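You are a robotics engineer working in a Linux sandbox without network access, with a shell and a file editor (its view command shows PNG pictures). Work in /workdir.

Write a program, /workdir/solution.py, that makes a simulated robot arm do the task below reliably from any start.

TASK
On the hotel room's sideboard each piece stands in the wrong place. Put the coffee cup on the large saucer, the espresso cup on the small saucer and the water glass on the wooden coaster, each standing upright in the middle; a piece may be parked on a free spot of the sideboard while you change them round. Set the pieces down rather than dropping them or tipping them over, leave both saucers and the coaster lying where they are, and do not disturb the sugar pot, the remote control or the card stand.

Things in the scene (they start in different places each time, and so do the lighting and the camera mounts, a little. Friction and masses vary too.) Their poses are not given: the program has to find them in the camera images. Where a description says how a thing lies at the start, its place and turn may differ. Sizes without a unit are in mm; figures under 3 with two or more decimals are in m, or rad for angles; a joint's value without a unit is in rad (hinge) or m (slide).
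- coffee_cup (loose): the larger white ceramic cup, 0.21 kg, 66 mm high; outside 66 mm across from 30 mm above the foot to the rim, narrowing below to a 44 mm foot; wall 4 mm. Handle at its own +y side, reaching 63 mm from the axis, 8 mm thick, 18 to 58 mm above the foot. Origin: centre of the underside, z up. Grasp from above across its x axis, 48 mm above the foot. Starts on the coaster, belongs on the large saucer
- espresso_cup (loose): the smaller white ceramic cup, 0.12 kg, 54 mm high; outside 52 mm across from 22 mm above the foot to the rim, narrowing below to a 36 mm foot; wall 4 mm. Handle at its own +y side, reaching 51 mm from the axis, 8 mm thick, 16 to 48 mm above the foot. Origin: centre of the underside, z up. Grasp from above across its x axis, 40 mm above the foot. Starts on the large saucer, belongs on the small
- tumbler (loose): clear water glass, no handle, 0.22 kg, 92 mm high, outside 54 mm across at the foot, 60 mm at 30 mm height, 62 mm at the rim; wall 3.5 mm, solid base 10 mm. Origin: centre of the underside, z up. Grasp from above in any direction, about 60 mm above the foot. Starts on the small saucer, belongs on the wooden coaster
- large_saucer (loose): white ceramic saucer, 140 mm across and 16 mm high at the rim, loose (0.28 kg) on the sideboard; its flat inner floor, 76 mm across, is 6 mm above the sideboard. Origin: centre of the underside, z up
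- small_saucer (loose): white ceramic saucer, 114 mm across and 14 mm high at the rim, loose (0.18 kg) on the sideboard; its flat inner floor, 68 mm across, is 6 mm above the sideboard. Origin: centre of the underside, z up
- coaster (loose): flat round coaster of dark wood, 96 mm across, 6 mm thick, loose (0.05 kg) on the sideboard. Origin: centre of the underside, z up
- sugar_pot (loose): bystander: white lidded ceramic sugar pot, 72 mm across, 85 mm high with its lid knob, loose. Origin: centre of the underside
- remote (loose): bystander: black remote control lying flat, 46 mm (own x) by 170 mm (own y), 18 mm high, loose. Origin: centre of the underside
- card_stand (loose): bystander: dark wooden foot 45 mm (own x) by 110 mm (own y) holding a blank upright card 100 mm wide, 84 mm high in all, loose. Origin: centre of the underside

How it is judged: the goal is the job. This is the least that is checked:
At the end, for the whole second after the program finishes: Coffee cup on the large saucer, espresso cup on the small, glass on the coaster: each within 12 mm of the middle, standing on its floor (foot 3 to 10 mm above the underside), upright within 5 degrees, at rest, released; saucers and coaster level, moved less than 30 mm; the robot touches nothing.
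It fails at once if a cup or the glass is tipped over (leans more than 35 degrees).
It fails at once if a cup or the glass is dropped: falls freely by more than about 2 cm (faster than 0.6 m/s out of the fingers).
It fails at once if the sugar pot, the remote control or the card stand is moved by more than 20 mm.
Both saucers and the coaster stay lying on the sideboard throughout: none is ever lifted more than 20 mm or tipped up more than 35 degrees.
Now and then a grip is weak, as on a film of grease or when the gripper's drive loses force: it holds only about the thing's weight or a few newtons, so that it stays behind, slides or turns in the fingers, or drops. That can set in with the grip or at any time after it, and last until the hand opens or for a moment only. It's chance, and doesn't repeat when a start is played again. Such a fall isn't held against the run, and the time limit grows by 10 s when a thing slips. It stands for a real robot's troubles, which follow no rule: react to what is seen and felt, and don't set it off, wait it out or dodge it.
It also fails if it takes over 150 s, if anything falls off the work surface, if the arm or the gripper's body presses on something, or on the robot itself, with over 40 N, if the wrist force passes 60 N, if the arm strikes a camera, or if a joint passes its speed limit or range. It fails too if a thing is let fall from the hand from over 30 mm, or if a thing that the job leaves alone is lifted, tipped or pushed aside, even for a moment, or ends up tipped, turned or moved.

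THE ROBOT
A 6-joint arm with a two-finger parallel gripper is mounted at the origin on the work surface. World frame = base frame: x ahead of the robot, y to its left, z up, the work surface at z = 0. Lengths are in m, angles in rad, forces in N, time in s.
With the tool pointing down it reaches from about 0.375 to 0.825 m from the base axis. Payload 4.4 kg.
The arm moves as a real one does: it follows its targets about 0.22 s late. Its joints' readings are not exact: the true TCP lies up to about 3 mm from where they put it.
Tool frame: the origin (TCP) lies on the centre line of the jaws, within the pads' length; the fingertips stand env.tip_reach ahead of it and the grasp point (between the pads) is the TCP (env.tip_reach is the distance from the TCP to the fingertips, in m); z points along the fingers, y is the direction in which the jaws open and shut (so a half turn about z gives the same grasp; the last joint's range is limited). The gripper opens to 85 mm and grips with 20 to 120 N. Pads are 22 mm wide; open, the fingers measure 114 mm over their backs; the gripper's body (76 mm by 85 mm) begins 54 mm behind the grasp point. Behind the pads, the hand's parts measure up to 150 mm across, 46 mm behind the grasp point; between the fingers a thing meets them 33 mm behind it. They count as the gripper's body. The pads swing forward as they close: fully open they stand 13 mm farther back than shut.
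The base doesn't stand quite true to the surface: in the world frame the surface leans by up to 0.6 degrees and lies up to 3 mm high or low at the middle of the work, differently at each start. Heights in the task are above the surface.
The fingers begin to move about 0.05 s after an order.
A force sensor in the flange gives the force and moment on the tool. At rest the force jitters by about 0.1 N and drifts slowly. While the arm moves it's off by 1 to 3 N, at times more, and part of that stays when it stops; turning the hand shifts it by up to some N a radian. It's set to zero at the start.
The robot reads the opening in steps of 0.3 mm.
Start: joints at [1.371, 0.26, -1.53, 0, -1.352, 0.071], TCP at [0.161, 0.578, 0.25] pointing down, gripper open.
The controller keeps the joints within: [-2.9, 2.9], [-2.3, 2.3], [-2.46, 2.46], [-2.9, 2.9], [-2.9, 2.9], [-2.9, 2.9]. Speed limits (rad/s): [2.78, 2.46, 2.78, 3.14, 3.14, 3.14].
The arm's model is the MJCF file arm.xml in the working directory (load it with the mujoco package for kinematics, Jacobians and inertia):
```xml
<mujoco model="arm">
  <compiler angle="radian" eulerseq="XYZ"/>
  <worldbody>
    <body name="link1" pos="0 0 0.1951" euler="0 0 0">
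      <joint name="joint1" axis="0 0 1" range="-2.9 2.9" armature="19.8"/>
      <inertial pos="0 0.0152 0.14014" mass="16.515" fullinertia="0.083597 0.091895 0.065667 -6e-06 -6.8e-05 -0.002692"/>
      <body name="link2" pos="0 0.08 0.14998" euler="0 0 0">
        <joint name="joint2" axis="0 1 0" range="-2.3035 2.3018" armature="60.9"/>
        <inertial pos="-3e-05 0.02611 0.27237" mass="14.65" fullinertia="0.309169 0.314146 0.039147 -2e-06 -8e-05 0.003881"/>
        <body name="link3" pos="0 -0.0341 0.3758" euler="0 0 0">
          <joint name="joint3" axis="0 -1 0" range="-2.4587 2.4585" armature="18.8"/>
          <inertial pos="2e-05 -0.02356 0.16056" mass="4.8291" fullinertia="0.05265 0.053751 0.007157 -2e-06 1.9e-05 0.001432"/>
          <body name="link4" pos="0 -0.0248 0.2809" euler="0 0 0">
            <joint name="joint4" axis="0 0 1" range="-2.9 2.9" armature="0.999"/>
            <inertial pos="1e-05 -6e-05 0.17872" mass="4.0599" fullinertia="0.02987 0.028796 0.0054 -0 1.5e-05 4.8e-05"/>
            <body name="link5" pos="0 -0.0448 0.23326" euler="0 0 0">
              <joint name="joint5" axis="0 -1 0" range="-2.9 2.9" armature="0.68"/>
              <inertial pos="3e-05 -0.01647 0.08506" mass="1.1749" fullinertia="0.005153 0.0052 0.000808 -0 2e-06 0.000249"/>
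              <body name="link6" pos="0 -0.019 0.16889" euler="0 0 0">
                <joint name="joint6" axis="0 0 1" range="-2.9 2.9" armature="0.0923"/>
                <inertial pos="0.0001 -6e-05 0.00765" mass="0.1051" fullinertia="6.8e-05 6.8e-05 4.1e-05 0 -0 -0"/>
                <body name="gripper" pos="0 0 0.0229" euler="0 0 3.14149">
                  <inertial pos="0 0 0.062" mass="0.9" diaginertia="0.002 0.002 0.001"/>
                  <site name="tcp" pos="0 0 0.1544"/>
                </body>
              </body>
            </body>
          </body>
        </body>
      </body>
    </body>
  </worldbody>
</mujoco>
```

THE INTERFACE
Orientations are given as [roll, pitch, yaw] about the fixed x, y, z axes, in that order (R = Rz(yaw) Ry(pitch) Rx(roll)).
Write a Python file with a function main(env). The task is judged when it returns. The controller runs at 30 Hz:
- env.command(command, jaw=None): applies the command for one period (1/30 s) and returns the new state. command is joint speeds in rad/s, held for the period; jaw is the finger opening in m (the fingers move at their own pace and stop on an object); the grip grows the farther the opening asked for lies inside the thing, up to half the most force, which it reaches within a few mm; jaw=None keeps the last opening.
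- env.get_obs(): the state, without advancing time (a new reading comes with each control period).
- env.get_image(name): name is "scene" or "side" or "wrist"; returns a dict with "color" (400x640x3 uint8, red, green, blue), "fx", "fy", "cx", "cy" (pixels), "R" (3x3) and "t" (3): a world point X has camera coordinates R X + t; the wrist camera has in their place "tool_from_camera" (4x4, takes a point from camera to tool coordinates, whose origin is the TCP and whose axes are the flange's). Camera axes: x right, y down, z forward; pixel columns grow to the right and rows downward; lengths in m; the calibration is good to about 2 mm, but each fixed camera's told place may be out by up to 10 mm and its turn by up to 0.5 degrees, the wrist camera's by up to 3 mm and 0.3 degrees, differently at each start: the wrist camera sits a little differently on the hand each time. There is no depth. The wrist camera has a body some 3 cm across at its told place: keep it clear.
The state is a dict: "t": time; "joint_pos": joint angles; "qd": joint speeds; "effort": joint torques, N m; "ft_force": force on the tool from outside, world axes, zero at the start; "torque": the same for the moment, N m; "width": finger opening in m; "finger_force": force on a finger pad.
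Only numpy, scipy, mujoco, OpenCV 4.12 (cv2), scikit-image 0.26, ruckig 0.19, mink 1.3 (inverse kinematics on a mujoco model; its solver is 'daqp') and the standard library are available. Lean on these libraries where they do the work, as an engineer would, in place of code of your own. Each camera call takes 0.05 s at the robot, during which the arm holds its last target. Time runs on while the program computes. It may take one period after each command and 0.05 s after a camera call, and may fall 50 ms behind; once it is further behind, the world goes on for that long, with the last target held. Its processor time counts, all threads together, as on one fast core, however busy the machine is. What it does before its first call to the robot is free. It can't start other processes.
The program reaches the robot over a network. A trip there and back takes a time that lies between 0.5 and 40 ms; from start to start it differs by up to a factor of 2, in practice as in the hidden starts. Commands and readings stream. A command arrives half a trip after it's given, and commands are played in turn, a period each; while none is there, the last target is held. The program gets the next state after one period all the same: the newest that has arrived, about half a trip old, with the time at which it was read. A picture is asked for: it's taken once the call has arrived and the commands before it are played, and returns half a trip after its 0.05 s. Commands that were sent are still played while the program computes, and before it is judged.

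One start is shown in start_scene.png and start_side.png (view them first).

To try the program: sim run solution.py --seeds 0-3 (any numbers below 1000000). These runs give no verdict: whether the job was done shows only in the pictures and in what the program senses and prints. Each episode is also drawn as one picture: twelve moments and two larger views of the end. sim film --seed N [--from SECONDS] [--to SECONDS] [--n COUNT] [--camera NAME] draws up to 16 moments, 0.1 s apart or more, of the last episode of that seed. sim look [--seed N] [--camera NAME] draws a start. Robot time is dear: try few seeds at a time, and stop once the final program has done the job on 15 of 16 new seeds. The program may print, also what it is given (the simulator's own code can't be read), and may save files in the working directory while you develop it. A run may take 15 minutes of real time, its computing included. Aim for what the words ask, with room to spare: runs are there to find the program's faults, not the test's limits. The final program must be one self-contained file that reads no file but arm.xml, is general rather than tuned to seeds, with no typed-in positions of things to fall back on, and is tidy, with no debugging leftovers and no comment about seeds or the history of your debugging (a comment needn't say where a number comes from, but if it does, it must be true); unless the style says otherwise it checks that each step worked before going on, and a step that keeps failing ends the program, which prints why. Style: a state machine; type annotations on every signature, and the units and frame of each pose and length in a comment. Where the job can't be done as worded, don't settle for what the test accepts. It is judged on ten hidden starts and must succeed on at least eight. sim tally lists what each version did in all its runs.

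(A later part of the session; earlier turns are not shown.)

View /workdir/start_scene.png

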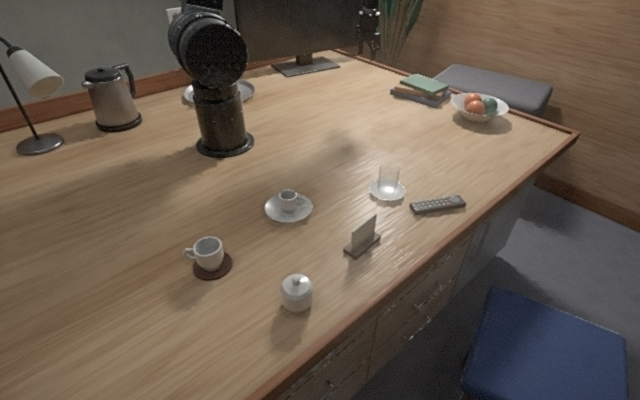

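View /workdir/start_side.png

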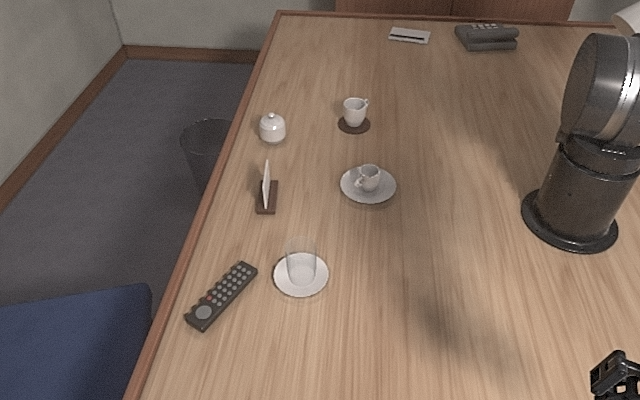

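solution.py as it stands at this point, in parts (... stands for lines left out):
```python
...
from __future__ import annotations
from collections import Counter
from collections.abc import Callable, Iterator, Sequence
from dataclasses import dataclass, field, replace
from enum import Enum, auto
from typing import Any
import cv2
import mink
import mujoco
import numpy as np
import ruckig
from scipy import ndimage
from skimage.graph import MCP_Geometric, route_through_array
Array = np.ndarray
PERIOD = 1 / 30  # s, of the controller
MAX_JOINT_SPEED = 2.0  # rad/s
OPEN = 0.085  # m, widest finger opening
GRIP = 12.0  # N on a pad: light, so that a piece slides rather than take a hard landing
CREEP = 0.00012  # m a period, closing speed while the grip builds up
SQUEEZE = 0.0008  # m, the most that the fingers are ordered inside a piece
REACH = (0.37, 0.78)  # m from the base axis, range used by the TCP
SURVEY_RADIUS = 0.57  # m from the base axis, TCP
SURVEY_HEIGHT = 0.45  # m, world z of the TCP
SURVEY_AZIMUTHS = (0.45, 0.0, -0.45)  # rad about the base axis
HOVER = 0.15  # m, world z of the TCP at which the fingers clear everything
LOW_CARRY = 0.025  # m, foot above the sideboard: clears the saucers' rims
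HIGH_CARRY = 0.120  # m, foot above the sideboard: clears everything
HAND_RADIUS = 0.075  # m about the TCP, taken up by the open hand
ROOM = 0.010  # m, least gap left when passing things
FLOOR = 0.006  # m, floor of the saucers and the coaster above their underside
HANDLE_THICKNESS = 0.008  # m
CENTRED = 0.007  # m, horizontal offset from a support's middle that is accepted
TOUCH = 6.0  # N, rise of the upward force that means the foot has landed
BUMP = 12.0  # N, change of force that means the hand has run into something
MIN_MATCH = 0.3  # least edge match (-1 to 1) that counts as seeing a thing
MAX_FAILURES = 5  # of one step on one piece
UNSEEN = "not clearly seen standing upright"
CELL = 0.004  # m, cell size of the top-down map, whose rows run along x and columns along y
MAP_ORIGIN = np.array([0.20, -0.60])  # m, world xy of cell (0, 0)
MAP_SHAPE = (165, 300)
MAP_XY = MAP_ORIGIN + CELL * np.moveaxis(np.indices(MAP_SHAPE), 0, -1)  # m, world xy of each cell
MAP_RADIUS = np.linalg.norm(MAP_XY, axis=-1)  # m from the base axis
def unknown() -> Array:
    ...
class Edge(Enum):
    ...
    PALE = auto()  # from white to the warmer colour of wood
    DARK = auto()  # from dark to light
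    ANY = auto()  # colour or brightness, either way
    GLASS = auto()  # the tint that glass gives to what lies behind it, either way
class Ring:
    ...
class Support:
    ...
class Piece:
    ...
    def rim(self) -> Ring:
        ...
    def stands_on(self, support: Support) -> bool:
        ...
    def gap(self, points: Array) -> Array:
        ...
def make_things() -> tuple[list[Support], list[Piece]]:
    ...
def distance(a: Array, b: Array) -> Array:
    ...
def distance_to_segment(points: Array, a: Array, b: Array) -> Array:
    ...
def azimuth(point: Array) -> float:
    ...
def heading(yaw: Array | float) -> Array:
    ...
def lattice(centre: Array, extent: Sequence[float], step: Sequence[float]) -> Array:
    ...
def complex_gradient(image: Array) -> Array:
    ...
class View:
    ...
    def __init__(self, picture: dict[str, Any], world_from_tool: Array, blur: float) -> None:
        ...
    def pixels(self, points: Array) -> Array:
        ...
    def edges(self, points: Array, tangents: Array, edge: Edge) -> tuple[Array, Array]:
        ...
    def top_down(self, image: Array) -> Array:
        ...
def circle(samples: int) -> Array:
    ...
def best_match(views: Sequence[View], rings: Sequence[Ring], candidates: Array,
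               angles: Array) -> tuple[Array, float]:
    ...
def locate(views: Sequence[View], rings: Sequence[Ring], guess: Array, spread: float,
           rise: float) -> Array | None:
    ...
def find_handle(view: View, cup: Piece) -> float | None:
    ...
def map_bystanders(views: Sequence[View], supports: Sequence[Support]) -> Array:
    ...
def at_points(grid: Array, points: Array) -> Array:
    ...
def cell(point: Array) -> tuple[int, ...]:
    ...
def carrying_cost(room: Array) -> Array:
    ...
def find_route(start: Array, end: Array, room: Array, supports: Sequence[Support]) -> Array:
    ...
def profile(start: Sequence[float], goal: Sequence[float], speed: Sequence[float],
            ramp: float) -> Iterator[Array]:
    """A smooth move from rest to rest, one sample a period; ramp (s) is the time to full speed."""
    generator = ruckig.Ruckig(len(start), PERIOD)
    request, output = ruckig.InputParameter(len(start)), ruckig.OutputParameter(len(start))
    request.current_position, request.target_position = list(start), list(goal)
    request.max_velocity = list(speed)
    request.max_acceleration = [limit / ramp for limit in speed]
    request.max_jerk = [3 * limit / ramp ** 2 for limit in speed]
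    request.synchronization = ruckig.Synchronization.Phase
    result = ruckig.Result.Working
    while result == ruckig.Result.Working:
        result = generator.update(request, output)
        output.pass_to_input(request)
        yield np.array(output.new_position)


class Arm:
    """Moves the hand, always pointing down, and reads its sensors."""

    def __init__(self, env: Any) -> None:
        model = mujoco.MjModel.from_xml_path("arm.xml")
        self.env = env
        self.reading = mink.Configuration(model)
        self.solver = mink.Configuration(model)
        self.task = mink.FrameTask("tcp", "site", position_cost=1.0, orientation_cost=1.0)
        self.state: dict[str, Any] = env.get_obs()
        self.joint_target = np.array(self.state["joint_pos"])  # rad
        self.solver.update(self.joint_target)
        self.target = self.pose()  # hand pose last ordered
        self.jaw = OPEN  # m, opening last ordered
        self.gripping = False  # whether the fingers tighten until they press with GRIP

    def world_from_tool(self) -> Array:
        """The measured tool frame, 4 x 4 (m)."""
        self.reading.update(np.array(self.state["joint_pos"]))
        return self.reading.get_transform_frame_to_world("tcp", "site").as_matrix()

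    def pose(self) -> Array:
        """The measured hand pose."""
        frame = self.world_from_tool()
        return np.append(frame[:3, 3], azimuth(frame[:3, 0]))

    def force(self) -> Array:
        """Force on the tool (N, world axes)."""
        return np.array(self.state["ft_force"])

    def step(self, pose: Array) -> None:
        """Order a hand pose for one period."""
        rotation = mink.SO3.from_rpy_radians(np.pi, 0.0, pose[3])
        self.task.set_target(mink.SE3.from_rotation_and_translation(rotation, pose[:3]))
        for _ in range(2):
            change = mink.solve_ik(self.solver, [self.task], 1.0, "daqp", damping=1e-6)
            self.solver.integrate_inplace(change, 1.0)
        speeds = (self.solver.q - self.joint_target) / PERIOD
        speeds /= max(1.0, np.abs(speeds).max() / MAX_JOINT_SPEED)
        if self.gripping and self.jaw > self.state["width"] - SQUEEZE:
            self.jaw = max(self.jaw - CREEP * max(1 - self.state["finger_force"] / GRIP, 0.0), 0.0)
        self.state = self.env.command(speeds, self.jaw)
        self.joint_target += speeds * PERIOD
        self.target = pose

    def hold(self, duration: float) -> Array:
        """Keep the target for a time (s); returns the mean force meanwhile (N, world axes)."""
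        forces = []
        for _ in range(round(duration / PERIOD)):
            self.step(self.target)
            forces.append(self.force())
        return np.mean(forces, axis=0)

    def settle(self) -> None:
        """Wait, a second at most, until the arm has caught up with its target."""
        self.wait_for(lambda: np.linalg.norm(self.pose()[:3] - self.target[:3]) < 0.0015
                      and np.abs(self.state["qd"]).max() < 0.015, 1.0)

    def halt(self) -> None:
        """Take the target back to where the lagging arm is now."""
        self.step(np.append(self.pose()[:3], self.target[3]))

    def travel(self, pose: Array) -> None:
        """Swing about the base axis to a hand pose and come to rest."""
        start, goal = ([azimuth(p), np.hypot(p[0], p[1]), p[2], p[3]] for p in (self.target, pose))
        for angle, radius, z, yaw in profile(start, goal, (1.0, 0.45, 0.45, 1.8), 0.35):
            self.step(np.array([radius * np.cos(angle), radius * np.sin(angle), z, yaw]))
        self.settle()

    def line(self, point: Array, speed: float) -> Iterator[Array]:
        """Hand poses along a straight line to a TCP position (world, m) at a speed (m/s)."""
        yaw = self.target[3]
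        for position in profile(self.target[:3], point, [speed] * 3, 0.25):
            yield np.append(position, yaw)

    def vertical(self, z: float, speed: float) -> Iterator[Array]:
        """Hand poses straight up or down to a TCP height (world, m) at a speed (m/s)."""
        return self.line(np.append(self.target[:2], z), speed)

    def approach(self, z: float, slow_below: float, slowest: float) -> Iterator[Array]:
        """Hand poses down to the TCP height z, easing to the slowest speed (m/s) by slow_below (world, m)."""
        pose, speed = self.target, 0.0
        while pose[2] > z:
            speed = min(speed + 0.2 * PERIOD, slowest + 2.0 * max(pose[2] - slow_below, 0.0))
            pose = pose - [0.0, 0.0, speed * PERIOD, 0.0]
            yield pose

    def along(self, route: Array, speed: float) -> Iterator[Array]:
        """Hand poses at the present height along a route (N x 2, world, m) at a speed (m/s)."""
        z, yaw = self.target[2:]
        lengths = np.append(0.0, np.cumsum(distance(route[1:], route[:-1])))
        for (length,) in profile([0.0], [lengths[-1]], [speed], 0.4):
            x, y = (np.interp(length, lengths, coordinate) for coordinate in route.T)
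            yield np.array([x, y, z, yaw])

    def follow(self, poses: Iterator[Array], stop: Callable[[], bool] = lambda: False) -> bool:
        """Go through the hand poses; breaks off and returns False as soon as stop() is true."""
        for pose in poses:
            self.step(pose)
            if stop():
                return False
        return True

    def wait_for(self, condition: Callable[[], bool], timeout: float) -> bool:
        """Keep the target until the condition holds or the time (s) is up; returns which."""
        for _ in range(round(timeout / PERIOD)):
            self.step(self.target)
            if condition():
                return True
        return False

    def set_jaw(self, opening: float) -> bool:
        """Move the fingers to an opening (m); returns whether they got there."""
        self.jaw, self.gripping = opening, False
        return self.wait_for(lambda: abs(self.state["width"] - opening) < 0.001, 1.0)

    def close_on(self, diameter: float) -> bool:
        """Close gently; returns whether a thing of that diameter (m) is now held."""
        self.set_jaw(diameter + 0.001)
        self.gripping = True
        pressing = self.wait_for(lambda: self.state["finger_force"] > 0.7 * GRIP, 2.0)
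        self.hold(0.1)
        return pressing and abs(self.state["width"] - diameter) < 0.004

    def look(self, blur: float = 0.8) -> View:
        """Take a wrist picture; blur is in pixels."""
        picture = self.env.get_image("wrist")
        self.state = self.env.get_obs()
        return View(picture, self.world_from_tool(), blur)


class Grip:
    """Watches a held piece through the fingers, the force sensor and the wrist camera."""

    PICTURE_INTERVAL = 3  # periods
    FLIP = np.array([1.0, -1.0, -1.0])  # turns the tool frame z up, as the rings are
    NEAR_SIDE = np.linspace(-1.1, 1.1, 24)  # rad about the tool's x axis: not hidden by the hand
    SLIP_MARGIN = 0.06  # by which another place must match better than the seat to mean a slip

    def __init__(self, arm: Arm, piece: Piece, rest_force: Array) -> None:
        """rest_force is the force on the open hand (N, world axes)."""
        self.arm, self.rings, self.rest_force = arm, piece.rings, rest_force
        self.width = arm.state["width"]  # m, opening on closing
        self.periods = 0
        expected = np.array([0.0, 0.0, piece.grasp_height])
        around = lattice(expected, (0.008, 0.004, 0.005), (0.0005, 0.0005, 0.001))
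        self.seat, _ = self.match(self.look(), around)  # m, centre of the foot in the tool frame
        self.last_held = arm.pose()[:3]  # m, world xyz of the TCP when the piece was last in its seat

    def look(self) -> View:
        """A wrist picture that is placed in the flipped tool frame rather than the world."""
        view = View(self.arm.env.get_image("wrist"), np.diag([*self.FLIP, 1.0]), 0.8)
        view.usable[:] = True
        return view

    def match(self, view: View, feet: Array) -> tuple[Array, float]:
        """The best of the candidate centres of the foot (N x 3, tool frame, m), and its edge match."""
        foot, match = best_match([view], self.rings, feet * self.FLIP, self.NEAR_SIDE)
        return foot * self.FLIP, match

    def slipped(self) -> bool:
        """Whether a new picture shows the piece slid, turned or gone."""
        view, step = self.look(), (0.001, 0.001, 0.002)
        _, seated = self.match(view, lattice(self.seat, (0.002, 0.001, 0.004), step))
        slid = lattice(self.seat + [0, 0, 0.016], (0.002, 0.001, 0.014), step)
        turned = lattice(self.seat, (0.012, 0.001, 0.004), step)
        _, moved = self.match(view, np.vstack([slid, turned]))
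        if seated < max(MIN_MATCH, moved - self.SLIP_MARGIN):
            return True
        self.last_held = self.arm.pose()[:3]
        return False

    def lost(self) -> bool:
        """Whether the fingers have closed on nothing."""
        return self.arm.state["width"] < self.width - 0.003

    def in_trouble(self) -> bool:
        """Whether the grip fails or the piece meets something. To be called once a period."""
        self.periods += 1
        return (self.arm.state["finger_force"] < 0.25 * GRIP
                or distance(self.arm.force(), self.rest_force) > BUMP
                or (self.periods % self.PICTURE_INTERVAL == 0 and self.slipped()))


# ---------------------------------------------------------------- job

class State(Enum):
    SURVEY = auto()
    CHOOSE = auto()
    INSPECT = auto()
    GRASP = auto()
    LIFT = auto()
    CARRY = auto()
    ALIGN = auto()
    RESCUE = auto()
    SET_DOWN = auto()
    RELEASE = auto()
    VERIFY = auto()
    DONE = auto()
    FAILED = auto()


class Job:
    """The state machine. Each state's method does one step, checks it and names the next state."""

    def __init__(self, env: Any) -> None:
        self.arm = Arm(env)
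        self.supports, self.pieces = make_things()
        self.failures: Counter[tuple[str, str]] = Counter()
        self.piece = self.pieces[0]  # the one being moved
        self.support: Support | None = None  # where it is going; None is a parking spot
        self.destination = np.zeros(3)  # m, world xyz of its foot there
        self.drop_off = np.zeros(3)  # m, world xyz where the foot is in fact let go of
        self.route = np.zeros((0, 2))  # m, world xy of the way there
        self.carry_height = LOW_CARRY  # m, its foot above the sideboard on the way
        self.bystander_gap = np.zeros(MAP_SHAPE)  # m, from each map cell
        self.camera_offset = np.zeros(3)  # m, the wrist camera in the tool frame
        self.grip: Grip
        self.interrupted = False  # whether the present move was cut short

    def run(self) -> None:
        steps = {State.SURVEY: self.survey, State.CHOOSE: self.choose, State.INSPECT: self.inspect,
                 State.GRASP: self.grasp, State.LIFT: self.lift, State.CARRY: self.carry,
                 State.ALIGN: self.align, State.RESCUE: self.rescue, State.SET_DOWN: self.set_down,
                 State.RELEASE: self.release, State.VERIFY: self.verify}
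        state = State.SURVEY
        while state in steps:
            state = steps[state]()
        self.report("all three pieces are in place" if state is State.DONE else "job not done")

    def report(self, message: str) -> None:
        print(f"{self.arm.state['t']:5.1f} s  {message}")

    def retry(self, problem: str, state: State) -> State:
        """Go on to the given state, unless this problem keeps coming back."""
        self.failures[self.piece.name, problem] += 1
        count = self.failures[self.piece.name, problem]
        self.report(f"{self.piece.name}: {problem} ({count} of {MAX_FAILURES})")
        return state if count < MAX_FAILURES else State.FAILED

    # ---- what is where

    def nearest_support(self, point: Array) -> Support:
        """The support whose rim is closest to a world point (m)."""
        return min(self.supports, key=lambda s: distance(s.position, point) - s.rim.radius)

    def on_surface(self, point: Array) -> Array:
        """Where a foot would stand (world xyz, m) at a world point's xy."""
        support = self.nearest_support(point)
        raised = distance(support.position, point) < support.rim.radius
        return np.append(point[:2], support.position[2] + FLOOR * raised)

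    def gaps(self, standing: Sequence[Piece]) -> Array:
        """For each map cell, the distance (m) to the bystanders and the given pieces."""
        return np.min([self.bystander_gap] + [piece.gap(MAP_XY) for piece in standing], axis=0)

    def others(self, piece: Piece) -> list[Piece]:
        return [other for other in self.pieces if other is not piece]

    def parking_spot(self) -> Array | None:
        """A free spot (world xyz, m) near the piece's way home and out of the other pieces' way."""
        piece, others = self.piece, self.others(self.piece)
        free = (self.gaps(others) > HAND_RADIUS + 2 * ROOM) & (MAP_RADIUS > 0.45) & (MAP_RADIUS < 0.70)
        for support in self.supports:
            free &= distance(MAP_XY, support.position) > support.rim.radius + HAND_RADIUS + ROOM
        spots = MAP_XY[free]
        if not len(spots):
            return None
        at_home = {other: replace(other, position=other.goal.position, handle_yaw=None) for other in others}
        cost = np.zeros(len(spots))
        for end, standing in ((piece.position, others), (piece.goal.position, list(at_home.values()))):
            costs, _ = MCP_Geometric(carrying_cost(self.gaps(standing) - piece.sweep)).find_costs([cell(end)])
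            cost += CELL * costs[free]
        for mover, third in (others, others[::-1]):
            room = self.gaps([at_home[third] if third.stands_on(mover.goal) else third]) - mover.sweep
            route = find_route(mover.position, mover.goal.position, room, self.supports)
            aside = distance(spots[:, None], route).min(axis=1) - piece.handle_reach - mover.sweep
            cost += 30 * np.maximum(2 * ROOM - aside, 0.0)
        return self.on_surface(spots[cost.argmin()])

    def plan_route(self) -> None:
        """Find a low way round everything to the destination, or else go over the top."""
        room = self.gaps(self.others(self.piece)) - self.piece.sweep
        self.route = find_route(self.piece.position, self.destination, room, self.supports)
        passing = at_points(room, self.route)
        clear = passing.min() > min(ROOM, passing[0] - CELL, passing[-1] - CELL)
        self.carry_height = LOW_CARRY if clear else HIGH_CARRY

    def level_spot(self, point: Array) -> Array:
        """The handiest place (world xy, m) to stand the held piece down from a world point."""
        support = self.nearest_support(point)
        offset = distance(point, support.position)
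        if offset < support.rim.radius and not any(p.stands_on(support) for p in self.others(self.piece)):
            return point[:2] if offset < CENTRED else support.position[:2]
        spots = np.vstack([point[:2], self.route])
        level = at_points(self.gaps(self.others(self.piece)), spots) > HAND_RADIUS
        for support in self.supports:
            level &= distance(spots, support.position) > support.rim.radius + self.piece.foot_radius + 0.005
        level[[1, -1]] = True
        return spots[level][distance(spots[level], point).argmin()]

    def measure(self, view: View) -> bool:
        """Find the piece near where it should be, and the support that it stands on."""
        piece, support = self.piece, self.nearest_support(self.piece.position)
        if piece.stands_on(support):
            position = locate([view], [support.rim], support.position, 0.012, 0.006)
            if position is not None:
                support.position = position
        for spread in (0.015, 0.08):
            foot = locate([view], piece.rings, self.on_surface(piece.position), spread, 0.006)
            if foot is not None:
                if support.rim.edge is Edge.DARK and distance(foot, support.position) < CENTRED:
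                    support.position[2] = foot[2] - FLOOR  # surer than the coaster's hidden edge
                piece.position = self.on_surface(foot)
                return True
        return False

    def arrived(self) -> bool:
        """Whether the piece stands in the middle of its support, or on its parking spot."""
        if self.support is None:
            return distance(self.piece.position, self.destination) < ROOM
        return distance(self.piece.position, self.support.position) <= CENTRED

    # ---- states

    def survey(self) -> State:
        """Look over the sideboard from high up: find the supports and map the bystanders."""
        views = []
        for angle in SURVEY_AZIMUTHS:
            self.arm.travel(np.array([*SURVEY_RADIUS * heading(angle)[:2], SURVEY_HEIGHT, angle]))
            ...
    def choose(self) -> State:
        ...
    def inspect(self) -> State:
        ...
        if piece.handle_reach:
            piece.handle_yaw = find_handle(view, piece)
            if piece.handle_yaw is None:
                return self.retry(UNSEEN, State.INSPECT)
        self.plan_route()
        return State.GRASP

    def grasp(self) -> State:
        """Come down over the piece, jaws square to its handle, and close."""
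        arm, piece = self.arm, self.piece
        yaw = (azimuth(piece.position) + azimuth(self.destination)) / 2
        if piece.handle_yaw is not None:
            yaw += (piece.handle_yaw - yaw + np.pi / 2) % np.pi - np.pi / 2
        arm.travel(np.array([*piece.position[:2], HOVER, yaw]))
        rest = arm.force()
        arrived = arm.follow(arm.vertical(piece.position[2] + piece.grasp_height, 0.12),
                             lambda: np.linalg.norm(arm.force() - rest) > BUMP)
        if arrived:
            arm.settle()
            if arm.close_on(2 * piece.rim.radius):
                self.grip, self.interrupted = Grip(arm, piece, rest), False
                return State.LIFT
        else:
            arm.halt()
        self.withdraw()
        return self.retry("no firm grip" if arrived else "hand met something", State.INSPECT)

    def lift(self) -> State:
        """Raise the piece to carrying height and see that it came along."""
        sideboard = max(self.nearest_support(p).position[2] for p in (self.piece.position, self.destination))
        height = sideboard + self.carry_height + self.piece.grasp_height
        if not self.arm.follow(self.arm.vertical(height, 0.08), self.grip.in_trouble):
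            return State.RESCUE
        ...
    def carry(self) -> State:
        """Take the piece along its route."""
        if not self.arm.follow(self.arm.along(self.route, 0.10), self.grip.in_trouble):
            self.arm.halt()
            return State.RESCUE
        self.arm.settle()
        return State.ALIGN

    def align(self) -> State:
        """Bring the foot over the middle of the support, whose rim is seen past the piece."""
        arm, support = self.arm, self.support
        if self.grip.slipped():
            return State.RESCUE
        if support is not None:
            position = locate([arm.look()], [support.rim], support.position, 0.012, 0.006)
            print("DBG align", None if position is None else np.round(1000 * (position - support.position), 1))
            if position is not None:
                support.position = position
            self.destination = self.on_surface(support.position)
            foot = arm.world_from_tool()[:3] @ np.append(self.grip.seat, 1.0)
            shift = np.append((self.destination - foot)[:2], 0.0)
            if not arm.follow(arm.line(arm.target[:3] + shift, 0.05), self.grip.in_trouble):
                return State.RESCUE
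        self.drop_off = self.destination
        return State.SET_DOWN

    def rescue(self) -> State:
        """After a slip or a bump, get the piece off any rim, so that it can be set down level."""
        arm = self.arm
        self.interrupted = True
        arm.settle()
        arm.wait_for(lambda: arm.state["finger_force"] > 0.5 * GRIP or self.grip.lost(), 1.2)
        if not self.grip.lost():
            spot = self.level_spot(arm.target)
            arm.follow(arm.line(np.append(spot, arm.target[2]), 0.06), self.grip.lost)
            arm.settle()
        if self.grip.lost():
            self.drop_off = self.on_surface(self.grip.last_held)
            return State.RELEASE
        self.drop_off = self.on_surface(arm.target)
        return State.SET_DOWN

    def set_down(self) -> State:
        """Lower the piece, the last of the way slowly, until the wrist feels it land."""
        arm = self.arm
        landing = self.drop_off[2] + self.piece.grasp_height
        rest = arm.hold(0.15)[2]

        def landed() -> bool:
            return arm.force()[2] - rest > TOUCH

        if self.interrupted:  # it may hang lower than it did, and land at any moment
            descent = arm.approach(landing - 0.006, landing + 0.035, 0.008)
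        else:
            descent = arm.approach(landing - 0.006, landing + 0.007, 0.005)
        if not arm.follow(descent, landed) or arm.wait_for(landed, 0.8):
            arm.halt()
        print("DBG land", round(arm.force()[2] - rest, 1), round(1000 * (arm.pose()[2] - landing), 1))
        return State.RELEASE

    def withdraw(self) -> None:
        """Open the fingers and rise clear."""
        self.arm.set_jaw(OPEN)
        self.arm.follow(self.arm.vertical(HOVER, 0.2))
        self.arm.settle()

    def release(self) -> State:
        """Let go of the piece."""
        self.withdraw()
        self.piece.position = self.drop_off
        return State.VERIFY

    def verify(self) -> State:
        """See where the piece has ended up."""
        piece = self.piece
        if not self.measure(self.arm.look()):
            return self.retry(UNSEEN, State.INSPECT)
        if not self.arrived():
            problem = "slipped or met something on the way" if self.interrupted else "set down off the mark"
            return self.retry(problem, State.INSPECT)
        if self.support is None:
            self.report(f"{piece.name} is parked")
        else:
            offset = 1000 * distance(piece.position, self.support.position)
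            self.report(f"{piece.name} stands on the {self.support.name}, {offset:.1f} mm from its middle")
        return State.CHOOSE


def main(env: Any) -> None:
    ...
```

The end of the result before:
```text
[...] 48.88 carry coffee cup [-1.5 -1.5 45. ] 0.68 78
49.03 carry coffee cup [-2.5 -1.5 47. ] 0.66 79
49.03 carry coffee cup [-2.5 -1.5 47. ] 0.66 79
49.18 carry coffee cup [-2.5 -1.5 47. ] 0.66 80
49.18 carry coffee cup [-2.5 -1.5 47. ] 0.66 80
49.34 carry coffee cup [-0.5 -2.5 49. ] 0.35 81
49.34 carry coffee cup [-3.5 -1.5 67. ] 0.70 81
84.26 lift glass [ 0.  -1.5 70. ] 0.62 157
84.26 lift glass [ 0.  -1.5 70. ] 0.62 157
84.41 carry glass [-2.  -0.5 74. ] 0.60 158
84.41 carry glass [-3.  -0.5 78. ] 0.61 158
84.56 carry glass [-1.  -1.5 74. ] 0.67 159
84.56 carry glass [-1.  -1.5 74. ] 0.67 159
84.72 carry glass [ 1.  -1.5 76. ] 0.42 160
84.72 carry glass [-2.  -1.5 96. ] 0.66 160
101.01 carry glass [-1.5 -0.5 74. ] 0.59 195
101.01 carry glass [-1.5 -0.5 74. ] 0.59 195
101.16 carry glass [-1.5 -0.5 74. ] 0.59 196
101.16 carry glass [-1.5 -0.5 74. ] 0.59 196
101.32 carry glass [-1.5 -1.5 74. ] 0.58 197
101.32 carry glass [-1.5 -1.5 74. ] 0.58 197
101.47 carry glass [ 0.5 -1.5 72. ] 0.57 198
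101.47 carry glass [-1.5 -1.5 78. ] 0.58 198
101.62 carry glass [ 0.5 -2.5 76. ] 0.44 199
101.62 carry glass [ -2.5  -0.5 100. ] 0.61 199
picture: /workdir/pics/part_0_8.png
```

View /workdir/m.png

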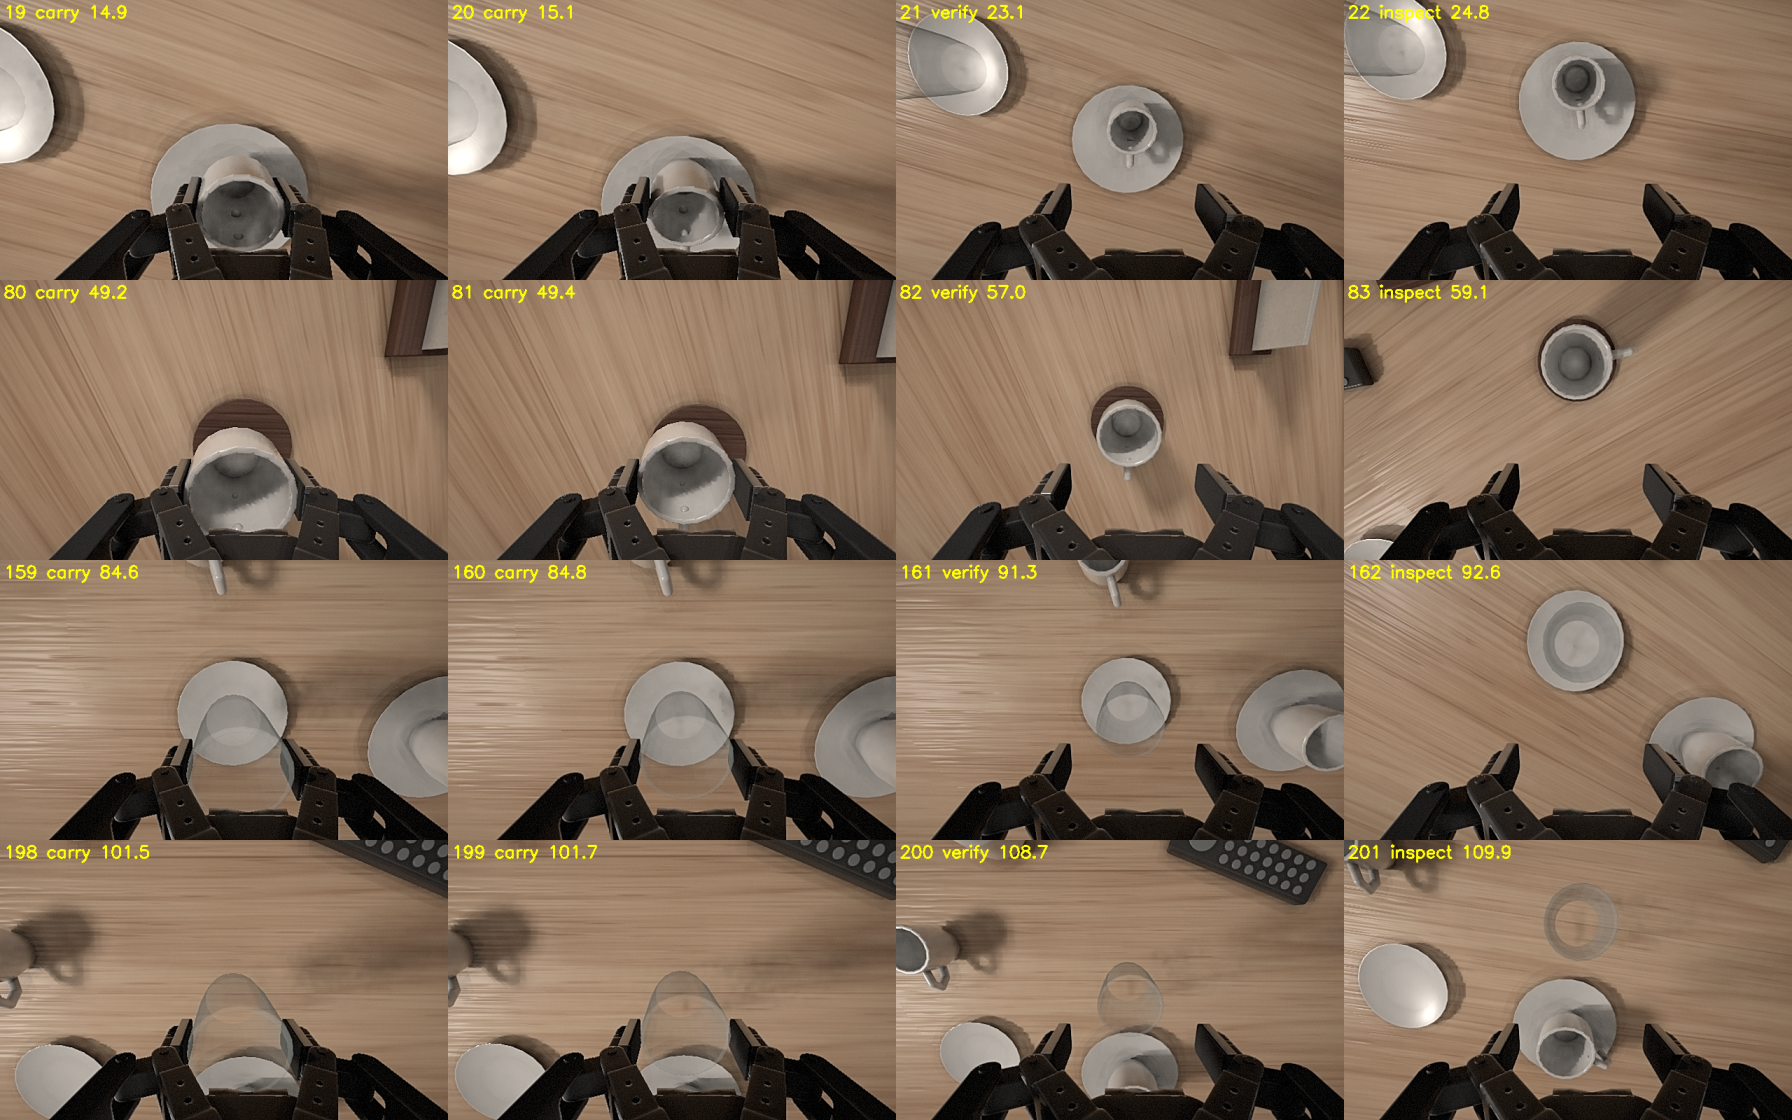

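```bash
cd /workdir; python - <<'E'
s=open('solution.py').read()
def rep(a,b,n=1):
    global s
    assert s.count(a)==n,(a,s.count(a)); s=s.replace(a,b)
def between(a,b,new):
    global s
    i=s.index(a); j=s.index(b,i); s=s[:i]+new+s[j:]
between("    def grasp(self)","    def lift(",'''    def grasp(self) -> State:
        """Come down over the piece, jaws square to its handle, and close."""
        arm, piece = self.arm, self.piece
        yaw = (azimuth(piece.position) + azimuth(self.destination)) / 2
        if piece.handle_yaw is not None:
            yaw += (piece.handle_yaw - yaw + np.pi / 2) % np.pi - np.pi / 2
        arm.travel(np.array([*piece.position[:2], HOVER, yaw]))
        rest = arm.force()
        descent = arm.vertical(piece.position[2] + piece.grasp_height, 0.12)
        if not arm.follow(descent, lambda: np.linalg.norm(arm.force() - rest) > BUMP):
            arm.halt()
            self.withdraw()
            return self.retry("the hand met something", State.INSPECT)
        arm.settle()
        if not arm.close_on(2 * piece.rim.radius):
            self.withdraw()
            return self.retry("no firm grip", State.INSPECT)
        self.grip, self.interrupted = Grip(arm, piece, rest), False
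        return State.LIFT

''')
between("    def align(","    def rescue",'''    def align(self) -> State:
        """Bring the foot over the middle of the support, whose rim is seen past the piece."""
        arm, support = self.arm, self.support
        if self.grip.slipped():
            return State.RESCUE
        if support is None:  # the sideboard's height is best known where the piece came from
            self.drop_off = np.append(self.destination[:2], self.piece.start.position[2])
            return State.SET_DOWN
        position = locate([arm.look()], [support.rim], support.position, 0.012, 0.0)
        if position is not None:
            support.position = position
        self.drop_off = self.on_surface(support.position)
        foot = arm.world_from_tool()[:3] @ np.append(self.grip.seat, 1.0)
        shift = np.append((self.drop_off - foot)[:2], 0.0)
        if not arm.follow(arm.line(arm.target[:3] + shift, 0.05), self.grip.in_trouble):
            return State.RESCUE
        return State.SET_DOWN

''')
between("        if self.interrupted:  # it may hang","    def verify",'''        if self.interrupted:  # it may hang lower than it did, and land at any moment
            descent = arm.approach(landing - 0.004, landing + 0.035, 0.008)
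        else:
            descent = arm.approach(landing - 0.006, landing + 0.007, 0.005)
        if not arm.follow(descent, landed) or arm.wait_for(landed, 0.8):
            arm.halt()
        else:  # a weak grip passes on no force; going lower would bring the hand onto the rim
            self.report(f"{self.piece.name}: lowered to the surface, but no landing was felt")
        return State.RELEASE

    def release(self) -> State:
        """Let go of the piece and rise clear of it."""
        if not self.withdraw():
            return self.retry("the fingers do not open", State.RELEASE)
        self.piece.position = self.drop_off
        return State.VERIFY

''')
rep('''    # ---- states
''','''    def withdraw(self) -> bool:
        """Open the fingers and, if they did open, rise clear; returns whether they did."""
        if not self.arm.set_jaw(OPEN):
            return False
        self.arm.follow(self.arm.vertical(HOVER, 0.2))
        self.arm.settle()
        return True

    # ---- states
''')
rep("    # ---- what is where\n","    # ---- places, routes and looks\n")
open('solution.py','w').write(s)
E
grep -n DBG solution.py; awk 'length>110{print FILENAME": "FNR": "length}' solution.py; sed -n '1,60p;385,800p' solution.py
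```

```text
solution.py: 258: 112
"""Change round two cups and a glass on a sideboard.

The wrist camera finds each thing by matching its circular edges. One piece is parked, then every
piece is carried low, round whatever stands in the way, and lowered until the wrist feels the
surface. The piece is watched in the fingers all the way; if it slips it is set down and taken anew.

Lengths are in m, angles in rad, forces in N and times in s. Positions are in the world frame (the
robot's base frame) unless a comment says otherwise. A hand pose is [x, y, z, yaw] of the TCP with
the tool pointing down, yaw being the heading of the tool's x axis.
"""
from __future__ import annotations

from collections import Counter
from collections.abc import Callable, Iterator, Sequence
from dataclasses import dataclass, field, replace
from enum import Enum, auto
from typing import Any

import cv2
import mink
import mujoco
import numpy as np
import ruckig
from scipy import ndimage
from skimage.graph import MCP_Geometric, route_through_array

Array = np.ndarray

PERIOD = 1 / 30  # s, of the controller
MAX_JOINT_SPEED = 2.0  # rad/s
OPEN = 0.085  # m, widest finger opening
GRIP = 12.0  # N on a pad: light, so that a piece slides rather than take a hard landing
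CREEP = 0.00012  # m a period, closing speed while the grip builds up
SQUEEZE = 0.0008  # m, the most that the fingers are ordered inside a piece
REACH = (0.37, 0.78)  # m from the base axis, range used by the TCP
SURVEY_RADIUS = 0.57  # m from the base axis, TCP
SURVEY_HEIGHT = 0.45  # m, world z of the TCP
SURVEY_AZIMUTHS = (0.45, 0.0, -0.45)  # rad about the base axis
HOVER = 0.15  # m, world z of the TCP at which the fingers clear everything
LOW_CARRY = 0.025  # m, foot above the sideboard: clears the saucers' rims
HIGH_CARRY = 0.120  # m, foot above the sideboard: clears everything
HAND_RADIUS = 0.075  # m about the TCP, taken up by the open hand
ROOM = 0.010  # m, least gap left when passing things
FLOOR = 0.006  # m, floor of the saucers and the coaster above their underside
HANDLE_THICKNESS = 0.008  # m
CENTRED = 0.007  # m, horizontal offset from a support's middle that is accepted
TOUCH = 6.0  # N, rise of the upward force that means the foot has landed
BUMP = 12.0  # N, change of force that means the hand has run into something
MIN_MATCH = 0.3  # least edge match (-1 to 1) that counts as seeing a thing
MAX_FAILURES = 5  # of one step on one piece
UNSEEN = "not clearly seen standing upright"

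CELL = 0.004  # m, cell size of the top-down map, whose rows run along x and columns along y
MAP_ORIGIN = np.array([0.20, -0.60])  # m, world xy of cell (0, 0)
MAP_SHAPE = (165, 300)
MAP_XY = MAP_ORIGIN + CELL * np.moveaxis(np.indices(MAP_SHAPE), 0, -1)  # m, world xy of each cell
MAP_RADIUS = np.linalg.norm(MAP_XY, axis=-1)  # m from the base axis


# ---------------------------------------------------------------- things
        """Order a hand pose for one period."""
        rotation = mink.SO3.from_rpy_radians(np.pi, 0.0, pose[3])
        self.task.set_target(mink.SE3.from_rotation_and_translation(rotation, pose[:3]))
        for _ in range(2):
            change = mink.solve_ik(self.solver, [self.task], 1.0, "daqp", damping=1e-6)
            self.solver.integrate_inplace(change, 1.0)
        speeds = (self.solver.q - self.joint_target) / PERIOD
        speeds /= max(1.0, np.abs(speeds).max() / MAX_JOINT_SPEED)
        if self.gripping and self.jaw > self.state["width"] - SQUEEZE:
            self.jaw = max(self.jaw - CREEP * max(1 - self.state["finger_force"] / GRIP, 0.0), 0.0)
        self.state = self.env.command(speeds, self.jaw)
        self.joint_target += speeds * PERIOD
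        self.target = pose

    def hold(self, duration: float) -> Array:
        """Keep the target for a time (s); returns the mean force meanwhile (N, world axes)."""
        forces = []
        for _ in range(round(duration / PERIOD)):
            self.step(self.target)
            forces.append(self.force())
        return np.mean(forces, axis=0)

    def settle(self) -> None:
        """Wait, a second at most, until the arm has caught up with its target."""
        self.wait_for(lambda: np.linalg.norm(self.pose()[:3] - self.target[:3]) < 0.0015
                      and np.abs(self.state["qd"]).max() < 0.015, 1.0)

    def halt(self) -> None:
        """Take the target back to where the lagging arm is now."""
        self.step(np.append(self.pose()[:3], self.target[3]))

    def travel(self, pose: Array) -> None:
        """Swing about the base axis to a hand pose and come to rest."""
        start, goal = ([azimuth(p), np.hypot(p[0], p[1]), p[2], p[3]] for p in (self.target, pose))
        for angle, radius, z, yaw in profile(start, goal, (1.0, 0.45, 0.45, 1.8), 0.35):
            self.step(np.array([radius * np.cos(angle), radius * np.sin(angle), z, yaw]))
        self.settle()

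    def line(self, point: Array, speed: float) -> Iterator[Array]:
        """Hand poses along a straight line to a TCP position (world, m) at a speed (m/s)."""
        yaw = self.target[3]
        for position in profile(self.target[:3], point, [speed] * 3, 0.25):
            yield np.append(position, yaw)

    def vertical(self, z: float, speed: float) -> Iterator[Array]:
        """Hand poses straight up or down to a TCP height (world, m) at a speed (m/s)."""
        return self.line(np.append(self.target[:2], z), speed)

    def approach(self, z: float, slow_below: float, slowest: float) -> Iterator[Array]:
        """Hand poses down to the TCP height z, easing to the slowest speed (m/s) by slow_below (world, m)."""
        pose, speed = self.target, 0.0
        while pose[2] > z:
            speed = min(speed + 0.2 * PERIOD, slowest + 2.0 * max(pose[2] - slow_below, 0.0))
            pose = pose - [0.0, 0.0, speed * PERIOD, 0.0]
            yield pose

    def along(self, route: Array, speed: float) -> Iterator[Array]:
        """Hand poses at the present height along a route (N x 2, world, m) at a speed (m/s)."""
        z, yaw = self.target[2:]
        lengths = np.append(0.0, np.cumsum(distance(route[1:], route[:-1])))
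        for (length,) in profile([0.0], [lengths[-1]], [speed], 0.4):
            x, y = (np.interp(length, lengths, coordinate) for coordinate in route.T)
            yield np.array([x, y, z, yaw])

    def follow(self, poses: Iterator[Array], stop: Callable[[], bool] = lambda: False) -> bool:
        """Go through the hand poses; breaks off and returns False as soon as stop() is true."""
        for pose in poses:
            self.step(pose)
            if stop():
                return False
        return True

    def wait_for(self, condition: Callable[[], bool], timeout: float) -> bool:
        """Keep the target until the condition holds or the time (s) is up; returns which."""
        for _ in range(round(timeout / PERIOD)):
            self.step(self.target)
            if condition():
                return True
        return False

    def set_jaw(self, opening: float) -> bool:
        """Move the fingers to an opening (m); returns whether they got there."""
        self.jaw, self.gripping = opening, False
        return self.wait_for(lambda: abs(self.state["width"] - opening) < 0.001, 1.0)

    def close_on(self, diameter: float) -> bool:
        """Close gently; returns whether a thing of that diameter (m) is now held."""
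        self.set_jaw(diameter + 0.001)
        self.gripping = True
        pressing = self.wait_for(lambda: self.state["finger_force"] > 0.7 * GRIP, 2.0)
        self.hold(0.1)
        return pressing and abs(self.state["width"] - diameter) < 0.004

    def look(self, blur: float = 0.8) -> View:
        """Take a wrist picture; blur is in pixels."""
        picture = self.env.get_image("wrist")
        self.state = self.env.get_obs()
        return View(picture, self.world_from_tool(), blur)


class Grip:
    """Watches a held piece through the fingers, the force sensor and the wrist camera."""

    PICTURE_INTERVAL = 3  # periods
    FLIP = np.array([1.0, -1.0, -1.0])  # turns the tool frame z up, as the rings are
    NEAR_SIDE = np.linspace(-1.1, 1.1, 24)  # rad about the tool's x axis: not hidden by the hand
    SLIP_MARGIN = 0.06  # by which another place must match better than the seat to mean a slip

    def __init__(self, arm: Arm, piece: Piece, rest_force: Array) -> None:
        """rest_force is the force on the open hand (N, world axes)."""
        self.arm, self.rings, self.rest_force = arm, piece.rings, rest_force
        self.width = arm.state["width"]  # m, opening on closing
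        self.periods = 0
        expected = np.array([0.0, 0.0, piece.grasp_height])
        around = lattice(expected, (0.008, 0.004, 0.005), (0.0005, 0.0005, 0.001))
        self.seat, _ = self.match(self.look(), around)  # m, centre of the foot in the tool frame
        self.last_held = arm.pose()[:3]  # m, world xyz of the TCP when the piece was last in its seat

    def look(self) -> View:
        """A wrist picture that is placed in the flipped tool frame rather than the world."""
        view = View(self.arm.env.get_image("wrist"), np.diag([*self.FLIP, 1.0]), 0.8)
        view.usable[:] = True
        return view

    def match(self, view: View, feet: Array) -> tuple[Array, float]:
        """The best of the candidate centres of the foot (N x 3, tool frame, m), and its edge match."""
        foot, match = best_match([view], self.rings, feet * self.FLIP, self.NEAR_SIDE)
        return foot * self.FLIP, match

    def slipped(self) -> bool:
        """Whether a new picture shows the piece slid, turned or gone."""
        view, step = self.look(), (0.001, 0.001, 0.002)
        _, seated = self.match(view, lattice(self.seat, (0.002, 0.001, 0.004), step))
        slid = lattice(self.seat + [0, 0, 0.016], (0.002, 0.001, 0.014), step)
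        turned = lattice(self.seat, (0.012, 0.001, 0.004), step)
        _, moved = self.match(view, np.vstack([slid, turned]))
        if seated < max(MIN_MATCH, moved - self.SLIP_MARGIN):
            return True
        self.last_held = self.arm.pose()[:3]
        return False

    def lost(self) -> bool:
        """Whether the fingers have closed on nothing."""
        return self.arm.state["width"] < self.width - 0.003

    def in_trouble(self) -> bool:
        """Whether the grip fails or the piece meets something. To be called once a period."""
        self.periods += 1
        return (self.arm.state["finger_force"] < 0.25 * GRIP
                or distance(self.arm.force(), self.rest_force) > BUMP
                or (self.periods % self.PICTURE_INTERVAL == 0 and self.slipped()))


# ---------------------------------------------------------------- job

class State(Enum):
    SURVEY = auto()
    CHOOSE = auto()
    INSPECT = auto()
    GRASP = auto()
    LIFT = auto()
    CARRY = auto()
    ALIGN = auto()
    RESCUE = auto()
    SET_DOWN = auto()
    RELEASE = auto()
    VERIFY = auto()
    DONE = auto()
    FAILED = auto()


class Job:
    """The state machine. Each state's method does one step, checks it and names the next state."""

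    def __init__(self, env: Any) -> None:
        self.arm = Arm(env)
        self.supports, self.pieces = make_things()
        self.failures: Counter[tuple[str, str]] = Counter()
        self.piece = self.pieces[0]  # the one being moved
        self.support: Support | None = None  # where it is going; None is a parking spot
        self.destination = np.zeros(3)  # m, world xyz of its foot there
        self.drop_off = np.zeros(3)  # m, world xyz where the foot is in fact let go of
        self.route = np.zeros((0, 2))  # m, world xy of the way there
        self.carry_height = LOW_CARRY  # m, its foot above the sideboard on the way
        self.bystander_gap = np.zeros(MAP_SHAPE)  # m, from each map cell
        self.camera_offset = np.zeros(3)  # m, the wrist camera in the tool frame
        self.grip: Grip
        self.interrupted = False  # whether the present move was cut short

    def run(self) -> None:
        steps = {State.SURVEY: self.survey, State.CHOOSE: self.choose, State.INSPECT: self.inspect,
                 State.GRASP: self.grasp, State.LIFT: self.lift, State.CARRY: self.carry,
                 State.ALIGN: self.align, State.RESCUE: self.rescue, State.SET_DOWN: self.set_down,
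                 State.RELEASE: self.release, State.VERIFY: self.verify}
        state = State.SURVEY
        while state in steps:
            state = steps[state]()
        self.report("all three pieces are in place" if state is State.DONE else "job not done")

    def report(self, message: str) -> None:
        print(f"{self.arm.state['t']:5.1f} s  {message}")

    def retry(self, problem: str, state: State) -> State:
        """Go on to the given state, unless this problem keeps coming back."""
        self.failures[self.piece.name, problem] += 1
        count = self.failures[self.piece.name, problem]
        self.report(f"{self.piece.name}: {problem} ({count} of {MAX_FAILURES})")
        return state if count < MAX_FAILURES else State.FAILED

    # ---- places, routes and looks

    def nearest_support(self, point: Array) -> Support:
        """The support whose rim is closest to a world point (m)."""
        return min(self.supports, key=lambda s: distance(s.position, point) - s.rim.radius)

    def on_surface(self, point: Array) -> Array:
        """Where a foot would stand (world xyz, m) at a world point's xy."""
        support = self.nearest_support(point)
        raised = distance(support.position, point) < support.rim.radius
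        return np.append(point[:2], support.position[2] + FLOOR * raised)

    def gaps(self, standing: Sequence[Piece]) -> Array:
        """For each map cell, the distance (m) to the bystanders and the given pieces."""
        return np.min([self.bystander_gap] + [piece.gap(MAP_XY) for piece in standing], axis=0)

    def others(self, piece: Piece) -> list[Piece]:
        return [other for other in self.pieces if other is not piece]

    def parking_spot(self) -> Array | None:
        """A free spot (world xyz, m) near the piece's way home and out of the other pieces' way."""
        piece, others = self.piece, self.others(self.piece)
        free = (self.gaps(others) > HAND_RADIUS + 2 * ROOM) & (MAP_RADIUS > 0.45) & (MAP_RADIUS < 0.70)
        for support in self.supports:
            free &= distance(MAP_XY, support.position) > support.rim.radius + HAND_RADIUS + ROOM
        spots = MAP_XY[free]
        if not len(spots):
            return None
        at_home = {other: replace(other, position=other.goal.position, handle_yaw=None) for other in others}
        cost = np.zeros(len(spots))
        for end, standing in ((piece.position, others), (piece.goal.position, list(at_home.values()))):
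            costs, _ = MCP_Geometric(carrying_cost(self.gaps(standing) - piece.sweep)).find_costs([cell(end)])
            cost += CELL * costs[free]
        for mover, third in (others, others[::-1]):
            room = self.gaps([at_home[third] if third.stands_on(mover.goal) else third]) - mover.sweep
            route = find_route(mover.position, mover.goal.position, room, self.supports)
            aside = distance(spots[:, None], route).min(axis=1) - piece.handle_reach - mover.sweep
            cost += 30 * np.maximum(2 * ROOM - aside, 0.0)
        return self.on_surface(spots[cost.argmin()])

    def plan_route(self) -> None:
        """Find a low way round everything to the destination, or else go over the top."""
        room = self.gaps(self.others(self.piece)) - self.piece.sweep
        self.route = find_route(self.piece.position, self.destination, room, self.supports)
        passing = at_points(room, self.route)
        clear = passing.min() > min(ROOM, passing[0] - CELL, passing[-1] - CELL)
        self.carry_height = LOW_CARRY if clear else HIGH_CARRY

    def level_spot(self, point: Array) -> Array:
        """The handiest place (world xy, m) to stand the held piece down from a world point."""
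        support = self.nearest_support(point)
        offset = distance(point, support.position)
        if offset < support.rim.radius and not any(p.stands_on(support) for p in self.others(self.piece)):
            return point[:2] if offset < CENTRED else support.position[:2]
        spots = np.vstack([point[:2], self.route])
        level = at_points(self.gaps(self.others(self.piece)), spots) > HAND_RADIUS
        for support in self.supports:
            level &= distance(spots, support.position) > support.rim.radius + self.piece.foot_radius + 0.005
        level[[1, -1]] = True
        return spots[level][distance(spots[level], point).argmin()]

    def measure(self, view: View) -> bool:
        """Find the piece near where it should be, and the support that it stands on."""
        piece, support = self.piece, self.nearest_support(self.piece.position)
        if piece.stands_on(support):
            position = locate([view], [support.rim], support.position, 0.012, 0.006)
            if position is not None:
                support.position = position
        for spread in (0.015, 0.08):
            foot = locate([view], piece.rings, self.on_surface(piece.position), spread, 0.006)
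            if foot is not None:
                if support.rim.edge is Edge.DARK and distance(foot, support.position) < CENTRED:
                    support.position[2] = foot[2] - FLOOR  # surer than the coaster's hidden edge
                piece.position = self.on_surface(foot)
                return True
        return False

    def arrived(self) -> bool:
        """Whether the piece stands in the middle of its support, or on its parking spot."""
        if self.support is None:
            return distance(self.piece.position, self.destination) < ROOM
        return distance(self.piece.position, self.support.position) <= CENTRED

    def withdraw(self) -> bool:
        """Open the fingers and, if they did open, rise clear; returns whether they did."""
        if not self.arm.set_jaw(OPEN):
            return False
        self.arm.follow(self.arm.vertical(HOVER, 0.2))
        self.arm.settle()
        return True

    # ---- states

    def survey(self) -> State:
        """Look over the sideboard from high up: find the supports and map the bystanders."""
        views = []
        for angle in SURVEY_AZIMUTHS:
            self.arm.travel(np.array([*SURVEY_RADIUS * heading(angle)[:2], SURVEY_HEIGHT, angle]))
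            views.append(self.arm.look(blur=1.2))
        self.camera_offset = np.array(self.arm.env.get_image("wrist")["tool_from_camera"])[:3, 3]
        cells = MAP_XY[(MAP_RADIUS > REACH[0]) & (MAP_RADIUS < REACH[1] + 0.04)]
        candidates = np.column_stack([cells, np.zeros(len(cells))])
        for piece in self.pieces:
            rings = [piece.start.rim]
            if piece.start.rim.edge is Edge.DARK:  # the coaster is mostly hidden by its cup
                rings.append(Ring(piece.rim.radius, FLOOR + piece.rim.height, Edge.PALE))
            rough, _ = best_match(views, rings, candidates, circle(24))
            position = locate(views, rings, rough, CELL, 0.006)
            if position is None:
                return self.retry(f"{piece.start.name} not found", State.SURVEY)
            piece.start.position = position
            piece.position = position + [0, 0, FLOOR]
        self.bystander_gap = map_bystanders(views, self.supports)
        return State.CHOOSE

    def choose(self) -> State:
        """Take a piece whose place is free; if there is none, park one."""
        waiting = [p for p in self.pieces if distance(p.position, p.goal.position) > CENTRED]
        if not waiting:
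            return State.DONE
        for piece in waiting:
            if not any(other.stands_on(piece.goal) for other in self.others(piece)):
                self.piece, self.support = piece, piece.goal
                self.destination = self.on_surface(piece.goal.position)
                return State.INSPECT
        self.piece, self.support = waiting[0], None
        spot = self.parking_spot()
        if spot is None:
            self.report(f"no free spot to park the {self.piece.name}")
            return State.FAILED
        self.destination = spot
        return State.INSPECT

    def inspect(self) -> State:
        """Look straight down on the piece for its exact place and its handle."""
        piece = self.piece
        yaw = azimuth(piece.position)
        radius = max(np.hypot(*piece.position[:2]) - self.camera_offset[0], REACH[0])
        height = HOVER + 0.025 * self.failures[piece.name, UNSEEN]  # a new view after each miss
        self.arm.travel(np.array([*radius * heading(yaw)[:2], height, yaw]))
        view = self.arm.look()
        if not self.measure(view):
            return self.retry(UNSEEN, State.INSPECT)
        if self.arrived():
            return State.CHOOSE
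        if piece.handle_reach:
            piece.handle_yaw = find_handle(view, piece)
            if piece.handle_yaw is None:
                return self.retry(UNSEEN, State.INSPECT)
        self.plan_route()
        return State.GRASP

    def grasp(self) -> State:
        """Come down over the piece, jaws square to its handle, and close."""
        arm, piece = self.arm, self.piece
        yaw = (azimuth(piece.position) + azimuth(self.destination)) / 2
        if piece.handle_yaw is not None:
            yaw += (piece.handle_yaw - yaw + np.pi / 2) % np.pi - np.pi / 2
        arm.travel(np.array([*piece.position[:2], HOVER, yaw]))
        rest = arm.force()
        descent = arm.vertical(piece.position[2] + piece.grasp_height, 0.12)
        if not arm.follow(descent, lambda: np.linalg.norm(arm.force() - rest) > BUMP):
            arm.halt()
            self.withdraw()
            return self.retry("the hand met something", State.INSPECT)
        arm.settle()
        if not arm.close_on(2 * piece.rim.radius):
            self.withdraw()
            return self.retry("no firm grip", State.INSPECT)
        self.grip, self.interrupted = Grip(arm, piece, rest), False
        return State.LIFT

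    def lift(self) -> State:
        """Raise the piece to carrying height and see that it came along."""
        sideboard = max(self.nearest_support(p).position[2] for p in (self.piece.position, self.destination))
        height = sideboard + self.carry_height + self.piece.grasp_height
        if not self.arm.follow(self.arm.vertical(height, 0.08), self.grip.in_trouble):
            return State.RESCUE
        self.arm.settle()
        return State.RESCUE if self.grip.slipped() else State.CARRY

    def carry(self) -> State:
        """Take the piece along its route."""
        if not self.arm.follow(self.arm.along(self.route, 0.10), self.grip.in_trouble):
            self.arm.halt()
            return State.RESCUE
        self.arm.settle()
        return State.ALIGN

    def align(self) -> State:
        """Bring the foot over the middle of the support, whose rim is seen past the piece."""
        arm, support = self.arm, self.support
        if self.grip.slipped():
            return State.RESCUE
        if support is None:  # the sideboard's height is best known where the piece came from
            self.drop_off = np.append(self.destination[:2], self.piece.start.position[2])
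            return State.SET_DOWN
        position = locate([arm.look()], [support.rim], support.position, 0.012, 0.0)
        if position is not None:
            support.position = position
        self.drop_off = self.on_surface(support.position)
        foot = arm.world_from_tool()[:3] @ np.append(self.grip.seat, 1.0)
        shift = np.append((self.drop_off - foot)[:2], 0.0)
        if not arm.follow(arm.line(arm.target[:3] + shift, 0.05), self.grip.in_trouble):
            return State.RESCUE
        return State.SET_DOWN
```

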